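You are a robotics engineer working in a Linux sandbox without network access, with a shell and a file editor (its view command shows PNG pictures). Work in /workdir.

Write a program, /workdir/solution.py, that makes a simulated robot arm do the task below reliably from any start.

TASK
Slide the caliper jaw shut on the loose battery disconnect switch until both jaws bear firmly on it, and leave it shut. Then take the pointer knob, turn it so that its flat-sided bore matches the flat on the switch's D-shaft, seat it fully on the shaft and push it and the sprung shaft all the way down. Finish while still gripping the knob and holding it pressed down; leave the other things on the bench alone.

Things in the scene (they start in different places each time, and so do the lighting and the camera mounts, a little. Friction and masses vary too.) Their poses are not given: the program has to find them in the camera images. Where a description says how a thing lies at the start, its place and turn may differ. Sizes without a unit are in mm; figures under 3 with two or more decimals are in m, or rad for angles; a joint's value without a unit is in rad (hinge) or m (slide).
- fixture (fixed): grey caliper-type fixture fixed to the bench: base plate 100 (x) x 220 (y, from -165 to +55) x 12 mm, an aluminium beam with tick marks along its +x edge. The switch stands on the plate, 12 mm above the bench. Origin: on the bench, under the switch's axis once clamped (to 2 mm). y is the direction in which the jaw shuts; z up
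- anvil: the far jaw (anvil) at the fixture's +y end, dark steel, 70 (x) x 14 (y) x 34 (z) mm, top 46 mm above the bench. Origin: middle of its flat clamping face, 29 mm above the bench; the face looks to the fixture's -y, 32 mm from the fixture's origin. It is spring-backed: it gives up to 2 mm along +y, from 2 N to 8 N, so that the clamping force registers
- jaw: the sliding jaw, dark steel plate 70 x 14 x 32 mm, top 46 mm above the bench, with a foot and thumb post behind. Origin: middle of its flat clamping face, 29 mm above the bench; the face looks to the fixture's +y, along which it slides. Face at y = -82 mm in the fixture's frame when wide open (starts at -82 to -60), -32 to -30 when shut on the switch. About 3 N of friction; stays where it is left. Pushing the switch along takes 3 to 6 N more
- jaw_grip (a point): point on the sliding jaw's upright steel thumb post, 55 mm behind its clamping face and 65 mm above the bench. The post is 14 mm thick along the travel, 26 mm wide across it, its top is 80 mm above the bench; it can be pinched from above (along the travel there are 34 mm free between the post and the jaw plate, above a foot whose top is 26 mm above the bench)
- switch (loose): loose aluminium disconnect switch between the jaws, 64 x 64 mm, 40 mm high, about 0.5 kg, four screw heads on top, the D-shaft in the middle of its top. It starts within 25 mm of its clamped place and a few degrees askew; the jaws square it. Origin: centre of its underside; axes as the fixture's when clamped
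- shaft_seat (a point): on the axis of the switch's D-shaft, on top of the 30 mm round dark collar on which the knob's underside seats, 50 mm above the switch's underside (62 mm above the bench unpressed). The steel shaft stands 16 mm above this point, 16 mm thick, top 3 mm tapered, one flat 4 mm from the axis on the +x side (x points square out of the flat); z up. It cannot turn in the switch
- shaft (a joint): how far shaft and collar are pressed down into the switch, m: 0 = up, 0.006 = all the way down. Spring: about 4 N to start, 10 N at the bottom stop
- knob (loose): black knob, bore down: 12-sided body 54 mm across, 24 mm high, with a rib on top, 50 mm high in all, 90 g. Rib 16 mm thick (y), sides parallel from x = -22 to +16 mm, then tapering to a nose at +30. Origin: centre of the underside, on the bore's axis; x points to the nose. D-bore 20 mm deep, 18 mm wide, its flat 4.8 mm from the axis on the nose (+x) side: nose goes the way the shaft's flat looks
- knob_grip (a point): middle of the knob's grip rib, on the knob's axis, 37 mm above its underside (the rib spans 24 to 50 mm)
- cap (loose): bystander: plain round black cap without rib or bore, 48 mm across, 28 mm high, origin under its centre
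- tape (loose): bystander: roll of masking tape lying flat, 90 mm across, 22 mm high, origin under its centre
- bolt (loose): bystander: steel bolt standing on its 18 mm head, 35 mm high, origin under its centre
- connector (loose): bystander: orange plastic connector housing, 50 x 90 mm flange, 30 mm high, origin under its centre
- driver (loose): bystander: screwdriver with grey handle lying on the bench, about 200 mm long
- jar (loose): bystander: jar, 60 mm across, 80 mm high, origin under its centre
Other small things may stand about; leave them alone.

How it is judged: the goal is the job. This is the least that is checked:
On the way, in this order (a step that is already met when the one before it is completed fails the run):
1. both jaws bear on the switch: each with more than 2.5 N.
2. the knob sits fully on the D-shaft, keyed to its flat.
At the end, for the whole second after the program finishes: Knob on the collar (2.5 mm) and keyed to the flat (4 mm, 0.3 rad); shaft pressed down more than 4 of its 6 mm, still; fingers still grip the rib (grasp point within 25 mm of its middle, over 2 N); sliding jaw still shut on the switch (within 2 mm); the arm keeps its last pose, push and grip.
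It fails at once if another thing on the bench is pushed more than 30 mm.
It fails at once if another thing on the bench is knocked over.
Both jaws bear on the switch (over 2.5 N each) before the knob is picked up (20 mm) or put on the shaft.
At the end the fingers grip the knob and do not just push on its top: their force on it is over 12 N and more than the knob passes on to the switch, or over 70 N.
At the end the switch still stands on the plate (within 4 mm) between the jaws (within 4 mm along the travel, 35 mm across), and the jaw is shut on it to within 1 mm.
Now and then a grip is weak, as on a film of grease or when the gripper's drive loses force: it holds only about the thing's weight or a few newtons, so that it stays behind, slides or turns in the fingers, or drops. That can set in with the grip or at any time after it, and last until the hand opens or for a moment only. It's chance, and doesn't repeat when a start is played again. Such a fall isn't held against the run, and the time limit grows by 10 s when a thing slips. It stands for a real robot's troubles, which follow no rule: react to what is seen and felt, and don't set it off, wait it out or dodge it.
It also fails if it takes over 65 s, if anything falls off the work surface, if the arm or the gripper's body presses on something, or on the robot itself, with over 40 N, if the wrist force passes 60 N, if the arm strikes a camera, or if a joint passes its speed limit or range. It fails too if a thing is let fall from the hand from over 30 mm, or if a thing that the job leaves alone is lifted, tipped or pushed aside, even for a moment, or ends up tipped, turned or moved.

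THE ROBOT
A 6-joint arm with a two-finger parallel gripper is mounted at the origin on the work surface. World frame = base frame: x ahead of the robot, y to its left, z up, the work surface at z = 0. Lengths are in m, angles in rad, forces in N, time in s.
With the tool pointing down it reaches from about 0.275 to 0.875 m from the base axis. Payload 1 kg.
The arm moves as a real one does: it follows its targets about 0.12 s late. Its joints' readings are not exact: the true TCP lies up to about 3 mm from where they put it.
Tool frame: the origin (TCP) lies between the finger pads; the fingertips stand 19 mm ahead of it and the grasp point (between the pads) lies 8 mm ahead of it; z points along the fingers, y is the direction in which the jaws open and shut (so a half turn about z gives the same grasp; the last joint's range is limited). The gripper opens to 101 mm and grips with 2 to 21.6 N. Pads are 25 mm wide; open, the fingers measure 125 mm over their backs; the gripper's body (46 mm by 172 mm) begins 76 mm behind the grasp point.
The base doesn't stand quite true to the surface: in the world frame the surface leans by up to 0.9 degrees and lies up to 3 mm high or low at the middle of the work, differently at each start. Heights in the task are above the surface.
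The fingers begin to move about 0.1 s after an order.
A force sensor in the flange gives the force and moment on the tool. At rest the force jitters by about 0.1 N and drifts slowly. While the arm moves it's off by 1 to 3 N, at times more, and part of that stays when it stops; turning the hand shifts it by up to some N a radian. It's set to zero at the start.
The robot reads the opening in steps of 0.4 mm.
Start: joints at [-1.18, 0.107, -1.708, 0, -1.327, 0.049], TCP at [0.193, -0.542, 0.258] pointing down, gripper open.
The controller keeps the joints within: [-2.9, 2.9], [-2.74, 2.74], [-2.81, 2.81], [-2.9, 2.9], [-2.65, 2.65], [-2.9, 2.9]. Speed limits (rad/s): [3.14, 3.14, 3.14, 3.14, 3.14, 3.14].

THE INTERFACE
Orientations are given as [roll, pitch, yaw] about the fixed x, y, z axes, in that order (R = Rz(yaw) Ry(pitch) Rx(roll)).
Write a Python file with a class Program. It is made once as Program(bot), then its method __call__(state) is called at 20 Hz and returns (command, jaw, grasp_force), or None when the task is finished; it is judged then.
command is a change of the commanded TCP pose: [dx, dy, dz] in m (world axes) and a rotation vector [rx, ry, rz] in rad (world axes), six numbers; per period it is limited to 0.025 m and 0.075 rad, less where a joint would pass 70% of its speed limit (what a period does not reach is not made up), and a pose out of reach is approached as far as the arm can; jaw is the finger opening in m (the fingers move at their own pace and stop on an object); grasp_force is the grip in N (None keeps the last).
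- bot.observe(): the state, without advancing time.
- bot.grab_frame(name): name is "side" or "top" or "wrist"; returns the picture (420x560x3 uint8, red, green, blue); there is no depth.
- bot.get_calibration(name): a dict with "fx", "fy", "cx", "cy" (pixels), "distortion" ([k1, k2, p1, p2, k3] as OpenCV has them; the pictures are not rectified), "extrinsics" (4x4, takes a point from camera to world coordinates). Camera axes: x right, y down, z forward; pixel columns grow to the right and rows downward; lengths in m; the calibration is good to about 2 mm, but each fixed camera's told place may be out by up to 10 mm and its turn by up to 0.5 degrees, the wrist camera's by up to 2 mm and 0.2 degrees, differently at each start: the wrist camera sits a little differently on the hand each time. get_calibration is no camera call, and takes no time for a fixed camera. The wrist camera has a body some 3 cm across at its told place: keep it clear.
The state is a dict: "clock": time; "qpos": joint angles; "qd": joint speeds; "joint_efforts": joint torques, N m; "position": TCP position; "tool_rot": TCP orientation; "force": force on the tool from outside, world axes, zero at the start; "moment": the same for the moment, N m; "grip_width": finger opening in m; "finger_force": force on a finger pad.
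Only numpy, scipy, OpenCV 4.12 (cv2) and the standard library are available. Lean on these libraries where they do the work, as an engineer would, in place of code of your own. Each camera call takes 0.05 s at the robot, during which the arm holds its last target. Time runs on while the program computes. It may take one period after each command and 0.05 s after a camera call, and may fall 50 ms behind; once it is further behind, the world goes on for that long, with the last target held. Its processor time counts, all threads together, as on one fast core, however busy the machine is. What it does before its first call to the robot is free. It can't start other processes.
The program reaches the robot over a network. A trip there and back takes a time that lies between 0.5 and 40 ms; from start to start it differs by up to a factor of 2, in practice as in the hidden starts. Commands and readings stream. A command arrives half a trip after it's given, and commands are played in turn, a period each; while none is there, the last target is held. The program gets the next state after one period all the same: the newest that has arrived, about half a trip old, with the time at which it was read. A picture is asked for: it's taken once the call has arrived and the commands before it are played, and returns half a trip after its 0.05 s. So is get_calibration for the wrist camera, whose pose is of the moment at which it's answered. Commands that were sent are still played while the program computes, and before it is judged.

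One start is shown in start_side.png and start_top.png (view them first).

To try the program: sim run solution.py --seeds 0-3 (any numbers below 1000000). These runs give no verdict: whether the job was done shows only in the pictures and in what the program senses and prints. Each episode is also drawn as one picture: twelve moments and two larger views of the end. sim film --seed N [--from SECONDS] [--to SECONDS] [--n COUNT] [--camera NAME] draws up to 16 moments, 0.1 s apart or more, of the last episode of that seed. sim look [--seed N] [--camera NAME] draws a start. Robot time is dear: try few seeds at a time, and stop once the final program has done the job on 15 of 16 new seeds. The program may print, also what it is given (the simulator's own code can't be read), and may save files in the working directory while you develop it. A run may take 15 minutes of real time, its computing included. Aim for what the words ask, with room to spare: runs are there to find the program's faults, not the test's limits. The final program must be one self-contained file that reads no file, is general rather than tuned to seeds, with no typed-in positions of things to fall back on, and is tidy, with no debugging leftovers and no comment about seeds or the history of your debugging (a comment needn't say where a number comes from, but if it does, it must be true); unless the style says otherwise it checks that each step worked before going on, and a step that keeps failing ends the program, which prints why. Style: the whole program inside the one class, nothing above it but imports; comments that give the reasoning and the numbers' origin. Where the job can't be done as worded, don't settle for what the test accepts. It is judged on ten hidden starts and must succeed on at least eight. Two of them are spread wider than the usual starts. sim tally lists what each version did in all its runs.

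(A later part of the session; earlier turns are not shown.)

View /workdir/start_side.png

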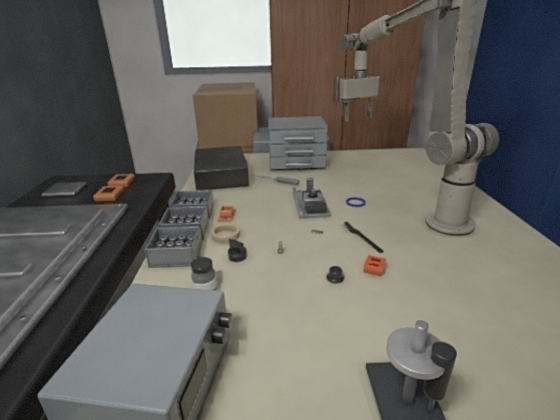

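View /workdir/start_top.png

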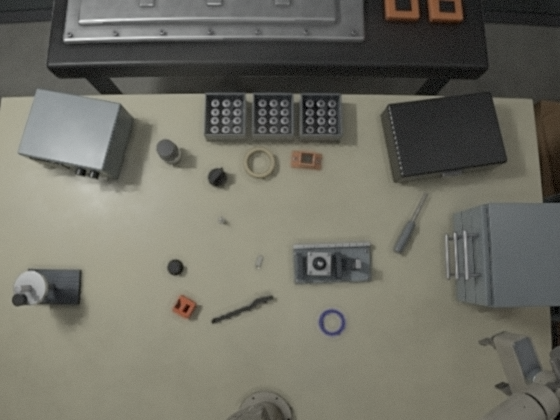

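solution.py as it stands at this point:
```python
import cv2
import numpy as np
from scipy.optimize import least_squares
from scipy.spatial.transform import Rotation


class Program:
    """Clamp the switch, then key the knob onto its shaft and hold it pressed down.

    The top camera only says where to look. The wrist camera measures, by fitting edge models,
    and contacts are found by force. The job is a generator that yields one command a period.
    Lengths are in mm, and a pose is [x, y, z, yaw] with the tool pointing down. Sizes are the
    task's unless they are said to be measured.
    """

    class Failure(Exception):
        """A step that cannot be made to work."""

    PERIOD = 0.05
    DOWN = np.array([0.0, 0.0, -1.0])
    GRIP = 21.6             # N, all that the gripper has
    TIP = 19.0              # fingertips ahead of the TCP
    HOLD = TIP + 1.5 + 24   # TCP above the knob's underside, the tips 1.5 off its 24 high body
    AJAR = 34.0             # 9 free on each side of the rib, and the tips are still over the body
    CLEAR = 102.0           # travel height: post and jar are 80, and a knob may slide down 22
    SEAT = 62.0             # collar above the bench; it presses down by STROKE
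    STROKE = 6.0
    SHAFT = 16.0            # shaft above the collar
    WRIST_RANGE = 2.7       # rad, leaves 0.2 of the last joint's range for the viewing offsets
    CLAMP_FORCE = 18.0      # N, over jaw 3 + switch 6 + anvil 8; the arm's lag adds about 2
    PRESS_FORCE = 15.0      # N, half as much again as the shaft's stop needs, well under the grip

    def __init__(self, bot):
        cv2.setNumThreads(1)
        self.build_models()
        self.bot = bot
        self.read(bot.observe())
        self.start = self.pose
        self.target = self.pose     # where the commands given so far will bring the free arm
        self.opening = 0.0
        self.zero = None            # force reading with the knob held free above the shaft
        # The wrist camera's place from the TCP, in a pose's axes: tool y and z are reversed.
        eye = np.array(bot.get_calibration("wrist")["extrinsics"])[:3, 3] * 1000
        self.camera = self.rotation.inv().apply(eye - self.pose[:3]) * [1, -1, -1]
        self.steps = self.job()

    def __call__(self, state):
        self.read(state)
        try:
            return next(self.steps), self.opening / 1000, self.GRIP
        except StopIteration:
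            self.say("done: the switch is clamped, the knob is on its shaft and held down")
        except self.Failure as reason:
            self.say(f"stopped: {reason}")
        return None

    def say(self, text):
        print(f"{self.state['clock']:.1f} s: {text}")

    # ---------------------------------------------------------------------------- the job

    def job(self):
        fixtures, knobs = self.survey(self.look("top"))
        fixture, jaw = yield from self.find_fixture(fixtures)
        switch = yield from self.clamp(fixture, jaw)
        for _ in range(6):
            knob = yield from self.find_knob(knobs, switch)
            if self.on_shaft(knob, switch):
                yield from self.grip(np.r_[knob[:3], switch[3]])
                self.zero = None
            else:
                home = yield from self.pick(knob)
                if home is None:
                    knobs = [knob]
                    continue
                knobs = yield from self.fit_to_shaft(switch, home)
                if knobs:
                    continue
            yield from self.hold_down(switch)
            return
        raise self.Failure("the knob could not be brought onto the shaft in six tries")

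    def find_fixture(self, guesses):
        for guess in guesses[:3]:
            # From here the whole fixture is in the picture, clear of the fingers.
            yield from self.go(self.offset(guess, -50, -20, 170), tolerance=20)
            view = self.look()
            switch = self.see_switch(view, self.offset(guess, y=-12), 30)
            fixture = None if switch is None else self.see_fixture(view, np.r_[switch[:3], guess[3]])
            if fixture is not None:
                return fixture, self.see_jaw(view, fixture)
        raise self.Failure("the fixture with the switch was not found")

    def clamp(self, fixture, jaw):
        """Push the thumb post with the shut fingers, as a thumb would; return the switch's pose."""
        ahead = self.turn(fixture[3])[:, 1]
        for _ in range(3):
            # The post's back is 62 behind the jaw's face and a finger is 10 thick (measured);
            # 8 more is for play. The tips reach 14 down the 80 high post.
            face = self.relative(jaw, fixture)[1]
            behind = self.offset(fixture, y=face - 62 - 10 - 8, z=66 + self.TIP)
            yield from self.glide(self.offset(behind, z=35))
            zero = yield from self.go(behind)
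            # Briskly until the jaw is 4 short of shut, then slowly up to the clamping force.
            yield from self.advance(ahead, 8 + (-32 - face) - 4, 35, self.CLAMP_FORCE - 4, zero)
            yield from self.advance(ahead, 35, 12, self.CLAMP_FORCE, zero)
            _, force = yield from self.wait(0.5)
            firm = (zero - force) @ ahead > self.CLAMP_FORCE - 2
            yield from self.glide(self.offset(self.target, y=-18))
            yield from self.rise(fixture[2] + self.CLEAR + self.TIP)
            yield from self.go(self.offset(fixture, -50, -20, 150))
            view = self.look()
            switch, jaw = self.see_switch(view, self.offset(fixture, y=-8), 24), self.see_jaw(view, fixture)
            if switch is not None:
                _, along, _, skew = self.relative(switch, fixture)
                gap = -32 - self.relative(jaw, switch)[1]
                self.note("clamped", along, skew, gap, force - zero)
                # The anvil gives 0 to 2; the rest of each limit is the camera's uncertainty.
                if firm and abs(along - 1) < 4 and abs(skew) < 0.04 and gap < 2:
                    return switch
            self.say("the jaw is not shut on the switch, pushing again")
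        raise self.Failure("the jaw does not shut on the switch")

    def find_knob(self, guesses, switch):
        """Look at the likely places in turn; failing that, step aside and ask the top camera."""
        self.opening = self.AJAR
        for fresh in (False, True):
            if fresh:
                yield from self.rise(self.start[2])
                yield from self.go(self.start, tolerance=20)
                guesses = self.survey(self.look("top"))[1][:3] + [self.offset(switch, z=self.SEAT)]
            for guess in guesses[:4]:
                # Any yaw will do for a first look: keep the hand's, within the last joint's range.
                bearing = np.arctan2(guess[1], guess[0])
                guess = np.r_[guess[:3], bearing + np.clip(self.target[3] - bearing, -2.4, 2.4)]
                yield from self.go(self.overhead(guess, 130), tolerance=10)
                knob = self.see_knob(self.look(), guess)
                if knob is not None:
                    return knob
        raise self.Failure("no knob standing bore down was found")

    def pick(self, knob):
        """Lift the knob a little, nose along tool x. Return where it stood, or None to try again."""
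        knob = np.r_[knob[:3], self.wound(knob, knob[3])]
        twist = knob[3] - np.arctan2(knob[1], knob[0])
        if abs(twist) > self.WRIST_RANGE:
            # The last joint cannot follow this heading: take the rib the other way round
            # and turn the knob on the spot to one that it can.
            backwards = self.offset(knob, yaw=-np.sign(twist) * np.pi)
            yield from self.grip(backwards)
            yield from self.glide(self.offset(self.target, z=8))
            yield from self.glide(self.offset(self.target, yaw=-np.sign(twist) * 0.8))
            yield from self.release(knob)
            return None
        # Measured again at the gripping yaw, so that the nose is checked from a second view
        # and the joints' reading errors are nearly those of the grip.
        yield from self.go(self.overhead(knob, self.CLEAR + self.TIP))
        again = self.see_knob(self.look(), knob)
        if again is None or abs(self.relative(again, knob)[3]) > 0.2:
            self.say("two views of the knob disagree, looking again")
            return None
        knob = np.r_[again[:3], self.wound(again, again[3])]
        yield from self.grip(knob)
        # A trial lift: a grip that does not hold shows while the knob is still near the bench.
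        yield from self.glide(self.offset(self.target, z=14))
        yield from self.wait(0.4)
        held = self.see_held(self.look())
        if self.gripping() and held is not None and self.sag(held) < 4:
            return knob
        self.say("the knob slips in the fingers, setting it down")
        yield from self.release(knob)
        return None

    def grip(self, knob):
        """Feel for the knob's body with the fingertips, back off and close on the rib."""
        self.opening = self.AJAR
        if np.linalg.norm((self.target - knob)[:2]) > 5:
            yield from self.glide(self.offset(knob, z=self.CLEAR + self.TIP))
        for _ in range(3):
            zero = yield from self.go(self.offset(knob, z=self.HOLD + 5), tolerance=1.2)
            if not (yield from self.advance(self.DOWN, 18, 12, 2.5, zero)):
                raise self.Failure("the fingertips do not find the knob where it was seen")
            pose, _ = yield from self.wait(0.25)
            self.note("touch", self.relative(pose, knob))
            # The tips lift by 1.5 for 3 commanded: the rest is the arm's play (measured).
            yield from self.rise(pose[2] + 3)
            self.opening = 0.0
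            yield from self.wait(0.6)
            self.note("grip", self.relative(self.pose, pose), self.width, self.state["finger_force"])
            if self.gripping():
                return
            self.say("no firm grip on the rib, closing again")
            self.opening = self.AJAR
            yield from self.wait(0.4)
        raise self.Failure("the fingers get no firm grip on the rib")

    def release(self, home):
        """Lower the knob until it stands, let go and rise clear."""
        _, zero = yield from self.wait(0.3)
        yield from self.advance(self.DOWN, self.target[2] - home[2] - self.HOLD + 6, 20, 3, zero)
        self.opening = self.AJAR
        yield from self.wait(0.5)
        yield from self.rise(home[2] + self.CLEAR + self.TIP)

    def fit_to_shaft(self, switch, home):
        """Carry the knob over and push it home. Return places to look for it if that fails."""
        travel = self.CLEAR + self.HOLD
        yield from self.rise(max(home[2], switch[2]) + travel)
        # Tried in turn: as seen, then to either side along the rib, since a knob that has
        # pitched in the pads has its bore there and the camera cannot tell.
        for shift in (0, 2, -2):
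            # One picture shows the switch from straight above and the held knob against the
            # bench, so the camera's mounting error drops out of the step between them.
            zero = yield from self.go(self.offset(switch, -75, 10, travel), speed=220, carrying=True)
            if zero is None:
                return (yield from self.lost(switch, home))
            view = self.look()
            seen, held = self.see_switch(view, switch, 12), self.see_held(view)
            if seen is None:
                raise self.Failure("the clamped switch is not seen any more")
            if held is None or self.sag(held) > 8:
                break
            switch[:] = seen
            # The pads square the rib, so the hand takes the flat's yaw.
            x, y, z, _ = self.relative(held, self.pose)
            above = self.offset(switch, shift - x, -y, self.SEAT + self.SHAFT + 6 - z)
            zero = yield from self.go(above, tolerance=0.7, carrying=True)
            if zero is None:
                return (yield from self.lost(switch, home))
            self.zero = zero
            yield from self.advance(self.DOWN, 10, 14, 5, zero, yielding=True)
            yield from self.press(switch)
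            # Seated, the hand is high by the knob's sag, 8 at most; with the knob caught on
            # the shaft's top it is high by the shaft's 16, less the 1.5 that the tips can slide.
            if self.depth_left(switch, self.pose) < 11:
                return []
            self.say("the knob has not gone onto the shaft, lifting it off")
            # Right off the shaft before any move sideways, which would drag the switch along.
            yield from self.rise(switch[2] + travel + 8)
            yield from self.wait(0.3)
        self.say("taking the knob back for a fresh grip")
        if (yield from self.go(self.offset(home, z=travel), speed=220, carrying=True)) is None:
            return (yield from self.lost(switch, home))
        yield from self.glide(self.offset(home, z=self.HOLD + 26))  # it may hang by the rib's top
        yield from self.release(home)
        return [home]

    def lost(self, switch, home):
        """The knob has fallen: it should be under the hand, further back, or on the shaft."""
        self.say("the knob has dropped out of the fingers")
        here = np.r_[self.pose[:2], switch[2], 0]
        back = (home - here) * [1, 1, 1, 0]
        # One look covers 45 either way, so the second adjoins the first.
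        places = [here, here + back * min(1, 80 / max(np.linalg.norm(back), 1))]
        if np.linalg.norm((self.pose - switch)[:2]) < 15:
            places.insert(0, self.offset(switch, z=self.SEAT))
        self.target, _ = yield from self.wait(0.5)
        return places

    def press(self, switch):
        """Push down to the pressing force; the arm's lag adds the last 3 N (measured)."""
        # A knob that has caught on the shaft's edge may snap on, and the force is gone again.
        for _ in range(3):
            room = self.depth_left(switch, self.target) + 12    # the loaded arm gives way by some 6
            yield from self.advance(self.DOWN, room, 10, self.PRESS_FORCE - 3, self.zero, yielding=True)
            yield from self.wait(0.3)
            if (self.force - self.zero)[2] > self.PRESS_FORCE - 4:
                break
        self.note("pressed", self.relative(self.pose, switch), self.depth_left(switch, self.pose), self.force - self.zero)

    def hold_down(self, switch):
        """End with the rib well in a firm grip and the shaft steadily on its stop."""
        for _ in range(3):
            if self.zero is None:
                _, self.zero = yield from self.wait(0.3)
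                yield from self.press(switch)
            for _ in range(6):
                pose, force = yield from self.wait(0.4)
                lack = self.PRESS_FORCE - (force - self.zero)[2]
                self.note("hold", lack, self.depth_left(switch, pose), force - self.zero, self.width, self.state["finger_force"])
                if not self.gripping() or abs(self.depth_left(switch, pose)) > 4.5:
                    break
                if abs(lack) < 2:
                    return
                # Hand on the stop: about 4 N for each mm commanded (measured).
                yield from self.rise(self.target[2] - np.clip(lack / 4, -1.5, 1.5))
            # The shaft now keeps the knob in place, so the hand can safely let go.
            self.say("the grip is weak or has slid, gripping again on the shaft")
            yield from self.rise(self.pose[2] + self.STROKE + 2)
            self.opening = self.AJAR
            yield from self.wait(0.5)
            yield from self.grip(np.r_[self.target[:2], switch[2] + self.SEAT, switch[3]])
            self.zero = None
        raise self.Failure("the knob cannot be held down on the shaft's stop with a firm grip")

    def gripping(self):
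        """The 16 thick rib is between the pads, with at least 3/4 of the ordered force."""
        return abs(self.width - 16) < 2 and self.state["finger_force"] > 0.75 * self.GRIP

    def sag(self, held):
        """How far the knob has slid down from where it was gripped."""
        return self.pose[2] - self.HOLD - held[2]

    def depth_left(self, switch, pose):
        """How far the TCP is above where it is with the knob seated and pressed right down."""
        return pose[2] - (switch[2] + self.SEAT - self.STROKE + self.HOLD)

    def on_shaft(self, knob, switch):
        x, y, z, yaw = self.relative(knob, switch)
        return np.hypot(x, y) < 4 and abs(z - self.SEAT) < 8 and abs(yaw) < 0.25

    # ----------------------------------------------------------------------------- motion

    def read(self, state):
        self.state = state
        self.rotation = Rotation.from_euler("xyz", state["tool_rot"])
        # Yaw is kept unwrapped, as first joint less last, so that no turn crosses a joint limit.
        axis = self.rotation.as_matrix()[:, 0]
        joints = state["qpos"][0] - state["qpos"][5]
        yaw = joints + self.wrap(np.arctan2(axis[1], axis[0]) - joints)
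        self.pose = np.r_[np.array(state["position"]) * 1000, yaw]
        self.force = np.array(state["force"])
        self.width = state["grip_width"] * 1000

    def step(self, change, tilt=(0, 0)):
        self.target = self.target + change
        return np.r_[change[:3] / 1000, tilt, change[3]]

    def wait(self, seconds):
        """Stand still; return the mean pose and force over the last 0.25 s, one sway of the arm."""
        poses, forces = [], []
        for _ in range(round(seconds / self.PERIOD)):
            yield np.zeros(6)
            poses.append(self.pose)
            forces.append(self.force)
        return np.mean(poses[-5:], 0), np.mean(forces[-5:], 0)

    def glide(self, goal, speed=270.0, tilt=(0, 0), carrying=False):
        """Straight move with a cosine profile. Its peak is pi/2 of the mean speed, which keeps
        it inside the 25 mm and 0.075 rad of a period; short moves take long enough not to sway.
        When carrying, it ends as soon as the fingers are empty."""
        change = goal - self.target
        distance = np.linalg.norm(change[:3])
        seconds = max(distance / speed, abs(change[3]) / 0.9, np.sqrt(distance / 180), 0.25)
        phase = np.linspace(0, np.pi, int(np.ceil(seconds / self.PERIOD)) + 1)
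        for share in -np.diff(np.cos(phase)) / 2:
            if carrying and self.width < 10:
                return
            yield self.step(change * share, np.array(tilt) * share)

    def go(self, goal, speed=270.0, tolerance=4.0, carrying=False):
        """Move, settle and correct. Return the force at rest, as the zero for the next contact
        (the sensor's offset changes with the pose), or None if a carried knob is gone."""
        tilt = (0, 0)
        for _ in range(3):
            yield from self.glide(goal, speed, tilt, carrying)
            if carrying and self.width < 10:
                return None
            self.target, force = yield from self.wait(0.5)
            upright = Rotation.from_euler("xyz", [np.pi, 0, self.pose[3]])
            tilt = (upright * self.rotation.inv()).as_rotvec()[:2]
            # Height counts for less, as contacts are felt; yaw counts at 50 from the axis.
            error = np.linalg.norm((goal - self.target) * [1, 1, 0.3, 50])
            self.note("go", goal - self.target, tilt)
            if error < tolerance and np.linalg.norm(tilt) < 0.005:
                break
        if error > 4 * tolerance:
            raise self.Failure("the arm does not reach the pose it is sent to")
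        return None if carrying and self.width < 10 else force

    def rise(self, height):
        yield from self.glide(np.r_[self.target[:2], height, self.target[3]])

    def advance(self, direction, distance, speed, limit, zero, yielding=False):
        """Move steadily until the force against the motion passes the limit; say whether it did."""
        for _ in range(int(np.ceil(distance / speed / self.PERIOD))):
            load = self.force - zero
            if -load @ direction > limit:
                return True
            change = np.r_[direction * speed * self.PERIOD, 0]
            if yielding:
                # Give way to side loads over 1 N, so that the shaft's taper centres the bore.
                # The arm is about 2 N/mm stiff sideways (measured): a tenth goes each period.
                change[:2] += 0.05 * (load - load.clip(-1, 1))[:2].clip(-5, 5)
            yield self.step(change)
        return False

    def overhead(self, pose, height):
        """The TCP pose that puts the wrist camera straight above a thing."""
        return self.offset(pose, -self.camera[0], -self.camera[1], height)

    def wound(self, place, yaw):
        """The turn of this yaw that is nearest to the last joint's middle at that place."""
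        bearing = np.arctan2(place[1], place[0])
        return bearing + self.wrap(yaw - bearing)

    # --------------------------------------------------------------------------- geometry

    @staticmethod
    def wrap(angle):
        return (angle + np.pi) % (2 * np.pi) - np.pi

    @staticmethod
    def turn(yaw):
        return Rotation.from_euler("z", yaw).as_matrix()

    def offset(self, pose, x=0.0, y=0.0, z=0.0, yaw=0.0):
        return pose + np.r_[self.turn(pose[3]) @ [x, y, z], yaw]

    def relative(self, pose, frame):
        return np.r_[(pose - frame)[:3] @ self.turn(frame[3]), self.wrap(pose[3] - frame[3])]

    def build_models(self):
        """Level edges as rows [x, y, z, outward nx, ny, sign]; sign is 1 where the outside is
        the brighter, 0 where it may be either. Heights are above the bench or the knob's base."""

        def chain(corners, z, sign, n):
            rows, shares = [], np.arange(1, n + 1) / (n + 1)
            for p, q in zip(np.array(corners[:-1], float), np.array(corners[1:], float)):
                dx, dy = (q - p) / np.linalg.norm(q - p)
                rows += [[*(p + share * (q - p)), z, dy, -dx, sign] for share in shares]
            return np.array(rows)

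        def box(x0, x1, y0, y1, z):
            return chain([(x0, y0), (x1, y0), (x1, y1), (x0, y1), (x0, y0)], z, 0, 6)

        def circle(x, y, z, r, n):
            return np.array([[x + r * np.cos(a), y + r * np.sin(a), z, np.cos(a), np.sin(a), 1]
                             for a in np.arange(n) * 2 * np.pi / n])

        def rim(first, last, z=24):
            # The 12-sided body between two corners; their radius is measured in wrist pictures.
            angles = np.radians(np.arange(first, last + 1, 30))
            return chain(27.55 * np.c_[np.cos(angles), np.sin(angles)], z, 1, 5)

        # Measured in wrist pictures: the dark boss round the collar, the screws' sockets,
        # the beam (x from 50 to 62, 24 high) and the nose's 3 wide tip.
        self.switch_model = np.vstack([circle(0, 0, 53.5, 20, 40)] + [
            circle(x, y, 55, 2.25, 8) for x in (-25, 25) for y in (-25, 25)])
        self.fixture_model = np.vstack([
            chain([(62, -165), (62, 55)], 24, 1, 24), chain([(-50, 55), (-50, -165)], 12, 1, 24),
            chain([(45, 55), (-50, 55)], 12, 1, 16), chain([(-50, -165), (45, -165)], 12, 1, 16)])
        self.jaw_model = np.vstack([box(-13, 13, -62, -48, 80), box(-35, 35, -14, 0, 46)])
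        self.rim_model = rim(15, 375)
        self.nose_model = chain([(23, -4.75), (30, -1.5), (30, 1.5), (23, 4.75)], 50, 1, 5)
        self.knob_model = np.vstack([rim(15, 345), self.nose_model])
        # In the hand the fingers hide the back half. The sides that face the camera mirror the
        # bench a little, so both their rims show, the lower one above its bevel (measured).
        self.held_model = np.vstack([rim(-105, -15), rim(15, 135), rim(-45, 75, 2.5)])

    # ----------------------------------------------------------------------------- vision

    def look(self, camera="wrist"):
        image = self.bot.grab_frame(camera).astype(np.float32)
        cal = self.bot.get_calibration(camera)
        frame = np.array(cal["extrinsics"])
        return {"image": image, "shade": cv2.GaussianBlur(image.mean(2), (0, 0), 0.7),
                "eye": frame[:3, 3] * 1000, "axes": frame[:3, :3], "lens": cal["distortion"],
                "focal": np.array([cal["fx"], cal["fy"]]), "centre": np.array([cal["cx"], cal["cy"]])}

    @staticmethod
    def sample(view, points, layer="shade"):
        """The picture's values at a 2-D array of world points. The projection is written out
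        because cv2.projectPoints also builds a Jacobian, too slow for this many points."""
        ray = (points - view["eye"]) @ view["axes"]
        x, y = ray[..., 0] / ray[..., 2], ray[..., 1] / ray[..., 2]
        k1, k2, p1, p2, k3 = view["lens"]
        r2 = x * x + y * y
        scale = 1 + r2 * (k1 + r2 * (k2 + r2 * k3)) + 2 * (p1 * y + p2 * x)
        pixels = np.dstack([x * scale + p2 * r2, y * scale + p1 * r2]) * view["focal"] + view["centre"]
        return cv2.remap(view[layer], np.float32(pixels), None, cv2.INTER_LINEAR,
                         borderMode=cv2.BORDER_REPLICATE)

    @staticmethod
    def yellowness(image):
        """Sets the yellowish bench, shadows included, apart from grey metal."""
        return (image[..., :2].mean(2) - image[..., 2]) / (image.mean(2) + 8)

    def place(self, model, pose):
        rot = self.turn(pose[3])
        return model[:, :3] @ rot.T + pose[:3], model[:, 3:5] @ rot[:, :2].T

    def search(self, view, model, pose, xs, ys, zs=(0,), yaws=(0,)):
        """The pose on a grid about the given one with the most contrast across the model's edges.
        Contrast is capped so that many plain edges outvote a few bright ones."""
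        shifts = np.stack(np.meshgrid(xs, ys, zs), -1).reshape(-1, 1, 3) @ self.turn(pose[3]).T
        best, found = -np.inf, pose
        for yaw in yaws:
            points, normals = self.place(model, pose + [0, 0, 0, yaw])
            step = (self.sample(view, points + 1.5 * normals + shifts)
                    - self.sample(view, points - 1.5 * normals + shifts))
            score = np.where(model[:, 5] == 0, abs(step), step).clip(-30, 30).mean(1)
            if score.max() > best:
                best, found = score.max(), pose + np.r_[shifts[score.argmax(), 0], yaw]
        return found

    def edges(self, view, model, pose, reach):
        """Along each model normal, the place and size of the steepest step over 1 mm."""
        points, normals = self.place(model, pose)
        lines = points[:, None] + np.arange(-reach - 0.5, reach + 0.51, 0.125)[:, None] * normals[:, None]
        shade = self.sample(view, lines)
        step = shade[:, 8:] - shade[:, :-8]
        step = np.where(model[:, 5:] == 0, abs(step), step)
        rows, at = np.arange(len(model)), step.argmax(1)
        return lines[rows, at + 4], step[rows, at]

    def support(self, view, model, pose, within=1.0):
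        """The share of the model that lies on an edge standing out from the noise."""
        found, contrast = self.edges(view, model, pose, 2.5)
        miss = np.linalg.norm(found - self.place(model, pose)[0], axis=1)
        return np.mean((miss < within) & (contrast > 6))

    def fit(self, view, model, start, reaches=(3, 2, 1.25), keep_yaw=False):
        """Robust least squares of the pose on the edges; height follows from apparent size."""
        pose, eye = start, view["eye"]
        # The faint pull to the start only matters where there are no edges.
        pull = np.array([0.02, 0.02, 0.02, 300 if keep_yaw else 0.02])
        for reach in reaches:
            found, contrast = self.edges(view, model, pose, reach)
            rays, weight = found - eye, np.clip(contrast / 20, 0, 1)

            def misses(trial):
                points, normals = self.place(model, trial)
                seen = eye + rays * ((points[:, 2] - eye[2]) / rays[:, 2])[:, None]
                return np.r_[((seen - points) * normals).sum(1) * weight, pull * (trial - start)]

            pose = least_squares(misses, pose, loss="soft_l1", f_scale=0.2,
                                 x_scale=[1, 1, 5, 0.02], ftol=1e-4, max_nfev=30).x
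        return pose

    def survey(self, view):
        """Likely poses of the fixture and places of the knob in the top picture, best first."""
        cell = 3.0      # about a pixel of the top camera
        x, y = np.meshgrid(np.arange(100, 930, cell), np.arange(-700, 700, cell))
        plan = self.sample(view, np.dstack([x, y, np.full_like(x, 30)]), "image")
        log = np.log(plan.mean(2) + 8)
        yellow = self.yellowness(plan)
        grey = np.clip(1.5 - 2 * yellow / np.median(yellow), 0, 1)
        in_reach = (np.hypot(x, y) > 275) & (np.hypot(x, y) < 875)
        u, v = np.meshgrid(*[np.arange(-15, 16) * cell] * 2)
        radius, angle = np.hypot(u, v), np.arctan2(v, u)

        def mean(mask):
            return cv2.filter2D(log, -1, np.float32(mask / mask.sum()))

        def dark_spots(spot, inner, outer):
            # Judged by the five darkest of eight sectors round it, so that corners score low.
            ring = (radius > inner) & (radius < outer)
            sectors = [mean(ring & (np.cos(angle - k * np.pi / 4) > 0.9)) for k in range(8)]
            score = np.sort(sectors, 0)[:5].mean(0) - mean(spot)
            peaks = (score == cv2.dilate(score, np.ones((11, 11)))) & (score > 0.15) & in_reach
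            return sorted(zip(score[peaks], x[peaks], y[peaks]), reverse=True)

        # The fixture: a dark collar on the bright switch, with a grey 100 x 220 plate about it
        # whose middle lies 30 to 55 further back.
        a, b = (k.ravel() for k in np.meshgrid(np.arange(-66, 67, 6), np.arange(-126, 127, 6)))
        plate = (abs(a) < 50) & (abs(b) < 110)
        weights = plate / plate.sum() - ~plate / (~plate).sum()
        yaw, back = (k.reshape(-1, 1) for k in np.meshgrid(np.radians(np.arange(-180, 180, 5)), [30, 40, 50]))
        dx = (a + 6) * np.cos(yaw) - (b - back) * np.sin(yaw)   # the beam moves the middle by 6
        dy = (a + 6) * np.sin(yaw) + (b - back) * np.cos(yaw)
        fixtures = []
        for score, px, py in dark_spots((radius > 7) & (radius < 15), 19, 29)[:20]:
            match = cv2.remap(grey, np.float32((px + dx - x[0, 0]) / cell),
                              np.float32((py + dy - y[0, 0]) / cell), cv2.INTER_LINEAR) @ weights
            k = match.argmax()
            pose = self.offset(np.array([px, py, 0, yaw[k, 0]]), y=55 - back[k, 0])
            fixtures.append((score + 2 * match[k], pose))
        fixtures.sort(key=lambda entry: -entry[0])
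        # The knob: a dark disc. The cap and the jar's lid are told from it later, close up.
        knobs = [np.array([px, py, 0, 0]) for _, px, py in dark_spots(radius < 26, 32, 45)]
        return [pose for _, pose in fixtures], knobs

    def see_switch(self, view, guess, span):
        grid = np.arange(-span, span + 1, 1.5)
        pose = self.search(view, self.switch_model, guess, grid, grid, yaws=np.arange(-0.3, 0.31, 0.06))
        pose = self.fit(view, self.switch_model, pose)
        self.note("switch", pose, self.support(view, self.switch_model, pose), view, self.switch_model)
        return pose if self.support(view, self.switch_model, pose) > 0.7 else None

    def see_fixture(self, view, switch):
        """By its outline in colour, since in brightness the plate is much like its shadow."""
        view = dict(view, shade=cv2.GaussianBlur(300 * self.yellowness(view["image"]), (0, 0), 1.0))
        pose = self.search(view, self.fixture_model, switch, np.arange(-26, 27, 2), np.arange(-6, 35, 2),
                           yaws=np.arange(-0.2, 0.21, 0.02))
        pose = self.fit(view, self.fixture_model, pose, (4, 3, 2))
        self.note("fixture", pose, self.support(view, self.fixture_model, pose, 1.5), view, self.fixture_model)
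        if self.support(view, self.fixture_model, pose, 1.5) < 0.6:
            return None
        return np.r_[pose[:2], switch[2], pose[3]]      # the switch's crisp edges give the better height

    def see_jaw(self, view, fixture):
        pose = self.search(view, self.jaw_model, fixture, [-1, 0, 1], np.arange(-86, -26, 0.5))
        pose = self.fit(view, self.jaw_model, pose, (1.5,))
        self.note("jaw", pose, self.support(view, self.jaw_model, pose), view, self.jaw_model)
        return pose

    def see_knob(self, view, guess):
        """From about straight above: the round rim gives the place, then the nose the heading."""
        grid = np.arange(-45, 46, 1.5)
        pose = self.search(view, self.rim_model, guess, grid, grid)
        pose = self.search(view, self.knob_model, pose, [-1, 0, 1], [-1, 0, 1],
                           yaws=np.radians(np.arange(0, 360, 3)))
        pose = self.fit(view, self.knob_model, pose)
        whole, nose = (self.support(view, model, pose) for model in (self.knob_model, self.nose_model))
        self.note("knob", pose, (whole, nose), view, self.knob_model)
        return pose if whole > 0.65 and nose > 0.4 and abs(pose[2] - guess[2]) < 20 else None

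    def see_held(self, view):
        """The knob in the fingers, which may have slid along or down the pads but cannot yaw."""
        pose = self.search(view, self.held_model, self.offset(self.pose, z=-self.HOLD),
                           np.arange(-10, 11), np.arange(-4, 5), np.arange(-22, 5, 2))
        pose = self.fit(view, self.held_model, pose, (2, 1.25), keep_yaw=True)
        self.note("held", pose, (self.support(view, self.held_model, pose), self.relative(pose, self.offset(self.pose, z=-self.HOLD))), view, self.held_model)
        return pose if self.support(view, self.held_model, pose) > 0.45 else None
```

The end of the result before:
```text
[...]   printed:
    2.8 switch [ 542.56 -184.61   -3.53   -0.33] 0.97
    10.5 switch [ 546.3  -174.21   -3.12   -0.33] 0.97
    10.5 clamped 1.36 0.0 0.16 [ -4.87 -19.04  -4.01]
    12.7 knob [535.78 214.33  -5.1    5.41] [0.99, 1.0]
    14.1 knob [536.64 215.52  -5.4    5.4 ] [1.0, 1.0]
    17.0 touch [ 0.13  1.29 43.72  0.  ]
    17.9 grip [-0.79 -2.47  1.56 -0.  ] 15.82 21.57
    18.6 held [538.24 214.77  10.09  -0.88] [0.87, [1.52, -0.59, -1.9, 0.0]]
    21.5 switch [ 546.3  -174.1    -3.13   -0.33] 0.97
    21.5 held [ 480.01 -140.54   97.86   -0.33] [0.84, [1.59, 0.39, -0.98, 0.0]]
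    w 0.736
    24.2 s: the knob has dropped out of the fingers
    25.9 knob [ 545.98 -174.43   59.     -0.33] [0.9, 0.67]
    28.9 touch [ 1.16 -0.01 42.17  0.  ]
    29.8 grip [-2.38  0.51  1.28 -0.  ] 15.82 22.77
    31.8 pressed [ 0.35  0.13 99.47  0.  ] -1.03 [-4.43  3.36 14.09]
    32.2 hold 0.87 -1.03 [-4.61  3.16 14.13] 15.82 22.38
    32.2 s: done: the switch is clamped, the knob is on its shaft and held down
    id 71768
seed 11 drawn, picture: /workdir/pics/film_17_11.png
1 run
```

```bash
cd /workdir; cp solution.py sol_notes.py; python3 - <<'E'
s=open('solution.py').read()
s=''.join(l for l in s.splitlines(True) if 'self.note(' not in l)
def rep(a,b):
    global s
    assert s.count(a)==1,a
    s=s.replace(a,b)
rep("        if self.gripping() and held is not None and self.sag(held) < 4:","        # The camera's mounting error and the fit leave the sag uncertain by about 3.\n        if self.gripping() and held is not None and self.sag(held) < 5.5:")
rep("self.overhead(knob, self.CLEAR + self.TIP))","self.overhead(knob, self.CLEAR + self.TIP), tolerance=10)")
rep("the arm's lag adds the last 3 N (measured)","the arm's lag adds the last 2 to 3 N (measured)")
rep("""        pose = self.fit(view, self.jaw_model, pose, (1.5,))
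        return pose
""","""        return self.fit(view, self.jaw_model, pose, (1.5,))
""")
rep("""Carry the knob over and push it home. Return places to look for it if that fails.\"\"\"""","""Carry the knob over and push it onto the shaft, updating the switch's pose on the way.
        If that fails, return the places at which to look for the knob.\"\"\"""")
rep("""            if held is None or self.sag(held) > 8:
""","""            if held is None or self.sag(held) > 8:     # a third of the rib is out of the pads
""")
rep("""            yield from self.advance(self.DOWN, 10, 14, 5, zero, yielding=True)
""","""            yield from self.advance(self.DOWN, 10, 14, 5, zero, yielding=True)  # to past the taper
""")
rep("""        \"\"\"Move steadily until the force against the motion passes the limit; say whether it did.\"\"\"""","""        \"\"\"Move steadily until the force against the motion passes the limit; return whether it did.\"\"\"""")
open('solution.py','w').write(s)
E
sed -n 1,275p solution.py; sim run solution.py --seeds 100-107
```

```text
import cv2
import numpy as np
from scipy.optimize import least_squares
from scipy.spatial.transform import Rotation


class Program:
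    """Clamp the switch, then key the knob onto its shaft and hold it pressed down.

    The top camera only says where to look. The wrist camera measures, by fitting edge models,
    and contacts are found by force. The job is a generator that yields one command a period.
    Lengths are in mm, and a pose is [x, y, z, yaw] with the tool pointing down. Sizes are the
    task's unless they are said to be measured.
    """

    class Failure(Exception):
        """A step that cannot be made to work."""

    PERIOD = 0.05
    DOWN = np.array([0.0, 0.0, -1.0])
    GRIP = 21.6             # N, all that the gripper has
    TIP = 19.0              # fingertips ahead of the TCP
    HOLD = TIP + 1.5 + 24   # TCP above the knob's underside, the tips 1.5 off its 24 high body
    AJAR = 34.0             # 9 free on each side of the rib, and the tips are still over the body
    CLEAR = 102.0           # travel height: post and jar are 80, and a knob may slide down 22
    SEAT = 62.0             # collar above the bench; it presses down by STROKE
    STROKE = 6.0
    SHAFT = 16.0            # shaft above the collar
    WRIST_RANGE = 2.7       # rad, leaves 0.2 of the last joint's range for the viewing offsets
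    CLAMP_FORCE = 18.0      # N, over jaw 3 + switch 6 + anvil 8; the arm's lag adds about 2
    PRESS_FORCE = 15.0      # N, half as much again as the shaft's stop needs, well under the grip

    def __init__(self, bot):
        cv2.setNumThreads(1)
        self.build_models()
        self.bot = bot
        self.read(bot.observe())
        self.start = self.pose
        self.target = self.pose     # where the commands given so far will bring the free arm
        self.opening = 0.0
        self.zero = None            # force reading with the knob held free above the shaft
        # The wrist camera's place from the TCP, in a pose's axes: tool y and z are reversed.
        eye = np.array(bot.get_calibration("wrist")["extrinsics"])[:3, 3] * 1000
        self.camera = self.rotation.inv().apply(eye - self.pose[:3]) * [1, -1, -1]
        self.steps = self.job()

    def __call__(self, state):
        self.read(state)
        try:
            return next(self.steps), self.opening / 1000, self.GRIP
        except StopIteration:
            self.say("done: the switch is clamped, the knob is on its shaft and held down")
        except self.Failure as reason:
            self.say(f"stopped: {reason}")
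        return None

    def say(self, text):
        print(f"{self.state['clock']:.1f} s: {text}")

    # ---------------------------------------------------------------------------- the job

    def job(self):
        fixtures, knobs = self.survey(self.look("top"))
        fixture, jaw = yield from self.find_fixture(fixtures)
        switch = yield from self.clamp(fixture, jaw)
        for _ in range(6):
            knob = yield from self.find_knob(knobs, switch)
            if self.on_shaft(knob, switch):
                yield from self.grip(np.r_[knob[:3], switch[3]])
                self.zero = None
            else:
                home = yield from self.pick(knob)
                if home is None:
                    knobs = [knob]
                    continue
                knobs = yield from self.fit_to_shaft(switch, home)
                if knobs:
                    continue
            yield from self.hold_down(switch)
            return
        raise self.Failure("the knob could not be brought onto the shaft in six tries")

    def find_fixture(self, guesses):
        for guess in guesses[:3]:
            # From here the whole fixture is in the picture, clear of the fingers.
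            yield from self.go(self.offset(guess, -50, -20, 170), tolerance=20)
            view = self.look()
            switch = self.see_switch(view, self.offset(guess, y=-12), 30)
            fixture = None if switch is None else self.see_fixture(view, np.r_[switch[:3], guess[3]])
            if fixture is not None:
                return fixture, self.see_jaw(view, fixture)
        raise self.Failure("the fixture with the switch was not found")

    def clamp(self, fixture, jaw):
        """Push the thumb post with the shut fingers, as a thumb would; return the switch's pose."""
        ahead = self.turn(fixture[3])[:, 1]
        for _ in range(3):
            # The post's back is 62 behind the jaw's face and a finger is 10 thick (measured);
            # 8 more is for play. The tips reach 14 down the 80 high post.
            face = self.relative(jaw, fixture)[1]
            behind = self.offset(fixture, y=face - 62 - 10 - 8, z=66 + self.TIP)
            yield from self.glide(self.offset(behind, z=35))
            zero = yield from self.go(behind)
            # Briskly until the jaw is 4 short of shut, then slowly up to the clamping force.
            yield from self.advance(ahead, 8 + (-32 - face) - 4, 35, self.CLAMP_FORCE - 4, zero)
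            yield from self.advance(ahead, 35, 12, self.CLAMP_FORCE, zero)
            _, force = yield from self.wait(0.5)
            firm = (zero - force) @ ahead > self.CLAMP_FORCE - 2
            yield from self.glide(self.offset(self.target, y=-18))
            yield from self.rise(fixture[2] + self.CLEAR + self.TIP)
            yield from self.go(self.offset(fixture, -50, -20, 150))
            view = self.look()
            switch, jaw = self.see_switch(view, self.offset(fixture, y=-8), 24), self.see_jaw(view, fixture)
            if switch is not None:
                _, along, _, skew = self.relative(switch, fixture)
                gap = -32 - self.relative(jaw, switch)[1]
                # The anvil gives 0 to 2; the rest of each limit is the camera's uncertainty.
                if firm and abs(along - 1) < 4 and abs(skew) < 0.04 and gap < 2:
                    return switch
            self.say("the jaw is not shut on the switch, pushing again")
        raise self.Failure("the jaw does not shut on the switch")

    def find_knob(self, guesses, switch):
        """Look at the likely places in turn; failing that, step aside and ask the top camera."""
        self.opening = self.AJAR
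        for fresh in (False, True):
            if fresh:
                yield from self.rise(self.start[2])
                yield from self.go(self.start, tolerance=20)
                guesses = self.survey(self.look("top"))[1][:3] + [self.offset(switch, z=self.SEAT)]
            for guess in guesses[:4]:
                # Any yaw will do for a first look: keep the hand's, within the last joint's range.
                bearing = np.arctan2(guess[1], guess[0])
                guess = np.r_[guess[:3], bearing + np.clip(self.target[3] - bearing, -2.4, 2.4)]
                yield from self.go(self.overhead(guess, 130), tolerance=10)
                knob = self.see_knob(self.look(), guess)
                if knob is not None:
                    return knob
        raise self.Failure("no knob standing bore down was found")

    def pick(self, knob):
        """Lift the knob a little, nose along tool x. Return where it stood, or None to try again."""
        knob = np.r_[knob[:3], self.wound(knob, knob[3])]
        twist = knob[3] - np.arctan2(knob[1], knob[0])
        if abs(twist) > self.WRIST_RANGE:
            # The last joint cannot follow this heading: take the rib the other way round
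            # and turn the knob on the spot to one that it can.
            backwards = self.offset(knob, yaw=-np.sign(twist) * np.pi)
            yield from self.grip(backwards)
            yield from self.glide(self.offset(self.target, z=8))
            yield from self.glide(self.offset(self.target, yaw=-np.sign(twist) * 0.8))
            yield from self.release(knob)
            return None
        # Measured again at the gripping yaw, so that the nose is checked from a second view
        # and the joints' reading errors are nearly those of the grip.
        yield from self.go(self.overhead(knob, self.CLEAR + self.TIP), tolerance=10)
        again = self.see_knob(self.look(), knob)
        if again is None or abs(self.relative(again, knob)[3]) > 0.2:
            self.say("two views of the knob disagree, looking again")
            return None
        knob = np.r_[again[:3], self.wound(again, again[3])]
        yield from self.grip(knob)
        # A trial lift: a grip that does not hold shows while the knob is still near the bench.
        yield from self.glide(self.offset(self.target, z=14))
        yield from self.wait(0.4)
        held = self.see_held(self.look())
        # The camera's mounting error and the fit leave the sag uncertain by about 3.
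        if self.gripping() and held is not None and self.sag(held) < 5.5:
            return knob
        self.say("the knob slips in the fingers, setting it down")
        yield from self.release(knob)
        return None

    def grip(self, knob):
        """Feel for the knob's body with the fingertips, back off and close on the rib."""
        self.opening = self.AJAR
        if np.linalg.norm((self.target - knob)[:2]) > 5:
            yield from self.glide(self.offset(knob, z=self.CLEAR + self.TIP))
        for _ in range(3):
            zero = yield from self.go(self.offset(knob, z=self.HOLD + 5), tolerance=1.2)
            if not (yield from self.advance(self.DOWN, 18, 12, 2.5, zero)):
                raise self.Failure("the fingertips do not find the knob where it was seen")
            pose, _ = yield from self.wait(0.25)
            # The tips lift by 1.5 for 3 commanded: the rest is the arm's play (measured).
            yield from self.rise(pose[2] + 3)
            self.opening = 0.0
            yield from self.wait(0.6)
            if self.gripping():
                return
            self.say("no firm grip on the rib, closing again")
            self.opening = self.AJAR
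            yield from self.wait(0.4)
        raise self.Failure("the fingers get no firm grip on the rib")

    def release(self, home):
        """Lower the knob until it stands, let go and rise clear."""
        _, zero = yield from self.wait(0.3)
        yield from self.advance(self.DOWN, self.target[2] - home[2] - self.HOLD + 6, 20, 3, zero)
        self.opening = self.AJAR
        yield from self.wait(0.5)
        yield from self.rise(home[2] + self.CLEAR + self.TIP)

    def fit_to_shaft(self, switch, home):
        """Carry the knob over and push it onto the shaft, updating the switch's pose on the way.
        If that fails, return the places at which to look for the knob."""
        travel = self.CLEAR + self.HOLD
        yield from self.rise(max(home[2], switch[2]) + travel)
        # Tried in turn: as seen, then to either side along the rib, since a knob that has
        # pitched in the pads has its bore there and the camera cannot tell.
        for shift in (0, 2, -2):
            # One picture shows the switch from straight above and the held knob against the
            # bench, so the camera's mounting error drops out of the step between them.
            zero = yield from self.go(self.offset(switch, -75, 10, travel), speed=220, carrying=True)
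            if zero is None:
                return (yield from self.lost(switch, home))
            view = self.look()
            seen, held = self.see_switch(view, switch, 12), self.see_held(view)
            if seen is None:
                raise self.Failure("the clamped switch is not seen any more")
            if held is None or self.sag(held) > 8:     # a third of the rib is out of the pads
                break
            switch[:] = seen
            # The pads square the rib, so the hand takes the flat's yaw.
            x, y, z, _ = self.relative(held, self.pose)
            above = self.offset(switch, shift - x, -y, self.SEAT + self.SHAFT + 6 - z)
            zero = yield from self.go(above, tolerance=0.7, carrying=True)
            if zero is None:
                return (yield from self.lost(switch, home))
            self.zero = zero
            yield from self.advance(self.DOWN, 10, 14, 5, zero, yielding=True)  # to past the taper
            yield from self.press(switch)
            # Seated, the hand is high by the knob's sag, 8 at most; with the knob caught on
            # the shaft's top it is high by the shaft's 16, less the 1.5 that the tips can slide.
            if self.depth_left(switch, self.pose) < 11:
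                return []
            self.say("the knob has not gone onto the shaft, lifting it off")
            # Right off the shaft before any move sideways, which would drag the switch along.
            yield from self.rise(switch[2] + travel + 8)
            yield from self.wait(0.3)
        self.say("taking the knob back for a fresh grip")
        if (yield from self.go(self.offset(home, z=travel), speed=220, carrying=True)) is None:
            return (yield from self.lost(switch, home))
        yield from self.glide(self.offset(home, z=self.HOLD + 26))  # it may hang by the rib's top
        yield from self.release(home)
        return [home]

    def lost(self, switch, home):
        """The knob has fallen: it should be under the hand, further back, or on the shaft."""
        self.say("the knob has dropped out of the fingers")
        here = np.r_[self.pose[:2], switch[2], 0]
        back = (home - here) * [1, 1, 1, 0]
        # One look covers 45 either way, so the second adjoins the first.
        places = [here, here + back * min(1, 80 / max(np.linalg.norm(back), 1))]
        if np.linalg.norm((self.pose - switch)[:2]) < 15:
            places.insert(0, self.offset(switch, z=self.SEAT))
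        self.target, _ = yield from self.wait(0.5)
        return places

    def press(self, switch):
        """Push down to the pressing force; the arm's lag adds the last 2 to 3 N (measured)."""
        # A knob that has caught on the shaft's edge may snap on, and the force is gone again.
        for _ in range(3):
            room = self.depth_left(switch, self.target) + 12    # the loaded arm gives way by some 6
            yield from self.advance(self.DOWN, room, 10, self.PRESS_FORCE - 3, self.zero, yielding=True)
            yield from self.wait(0.3)
            if (self.force - self.zero)[2] > self.PRESS_FORCE - 4:
                break

    def hold_down(self, switch):
        """End with the rib well in a firm grip and the shaft steadily on its stop."""
        for _ in range(3):
            if self.zero is None:
                _, self.zero = yield from self.wait(0.3)
                yield from self.press(switch)
            for _ in range(6):
seed 100: ran (33.27 s, 0.89 s of it while the program computed)
  peaks (forces smoothed over 0.04 s; joint_speed as a share of its limit): {'wrist_N': 19.46, 'joint_speed': 0.48}
  printed:
    19.7 s: no firm grip on the rib, closing again
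    31.9 s: done: the switch is clamped, the knob is on its shaft and held down
seed 101: ran (29.34 s, 0.78 s of it while the program computed)
  peaks (forces smoothed over 0.04 s; joint_speed as a share of its limit): {'wrist_N': 20.86, 'joint_speed': 0.48}
  printed:
    28.0 s: done: the switch is clamped, the knob is on its shaft and held down
seed 102: ran (31.03 s, 0.95 s of it while the program computed)
  peaks (forces smoothed over 0.04 s; joint_speed as a share of its limit): {'wrist_N': 18.87, 'joint_speed': 0.55}
  printed:
    29.7 s: done: the switch is clamped, the knob is on its shaft and held down
seed 103: ran (32.56 s, 0.88 s of it while the program computed)
  peaks (forces smoothed over 0.04 s; joint_speed as a share of its limit): {'wrist_N': 23.06, 'joint_speed': 0.45}
  printed:
    31.2 s: done: the switch is clamped, the knob is on its shaft and held down
seed 104: ran (27.02 s, 0.82 s of it while the program computed)
  peaks (forces smoothed over 0.04 s; joint_speed as a share of its limit): {'wrist_N': 18.99, 'joint_speed': 0.29}
  printed:
    25.7 s: done: the switch is clamped, the knob is on its shaft and held down
seed 105: ran (28.28 s, 0.83 s of it while the program computed)
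  peaks (forces smoothed over 0.04 s; joint_speed as a share of its limit): {'wrist_N': 21.01, 'joint_speed': 0.34}
  printed:
    26.9 s: done: the switch is clamped, the knob is on its shaft and held down
seed 106: ran (30.83 s, 0.88 s of it while the program computed)
  peaks (forces smoothed over 0.04 s; joint_speed as a share of its limit): {'wrist_N': 20.73, 'joint_speed': 0.45}
  printed:
    29.5 s: done: the switch is clamped, the knob is on its shaft and held down
seed 107: ran (40.49 s, 0.98 s of it while the program computed)
  peaks (forces smoothed over 0.04 s; joint_speed as a share of its limit): {'wrist_N': 21.27, 'joint_speed': 0.63}
  printed:
    39.2 s: done: the switch is clamped, the knob is on its shaft and held down
seed 100 drawn, picture: /workdir/pics/film_25_100.png
seed 101 drawn, picture: /workdir/pics/film_25_101.png
seed 102 drawn, picture: /workdir/pics/film_25_102.png
seed 103 drawn, picture: /workdir/pics/film_25_103.png
seed 104 drawn, picture: /workdir/pics/film_25_104.png
seed 105 drawn, picture: /workdir/pics/film_25_105.png
seed 106 drawn, picture: /workdir/pics/film_25_106.png
seed 107 drawn, picture: /workdir/pics/film_25_107.png
8 run
```

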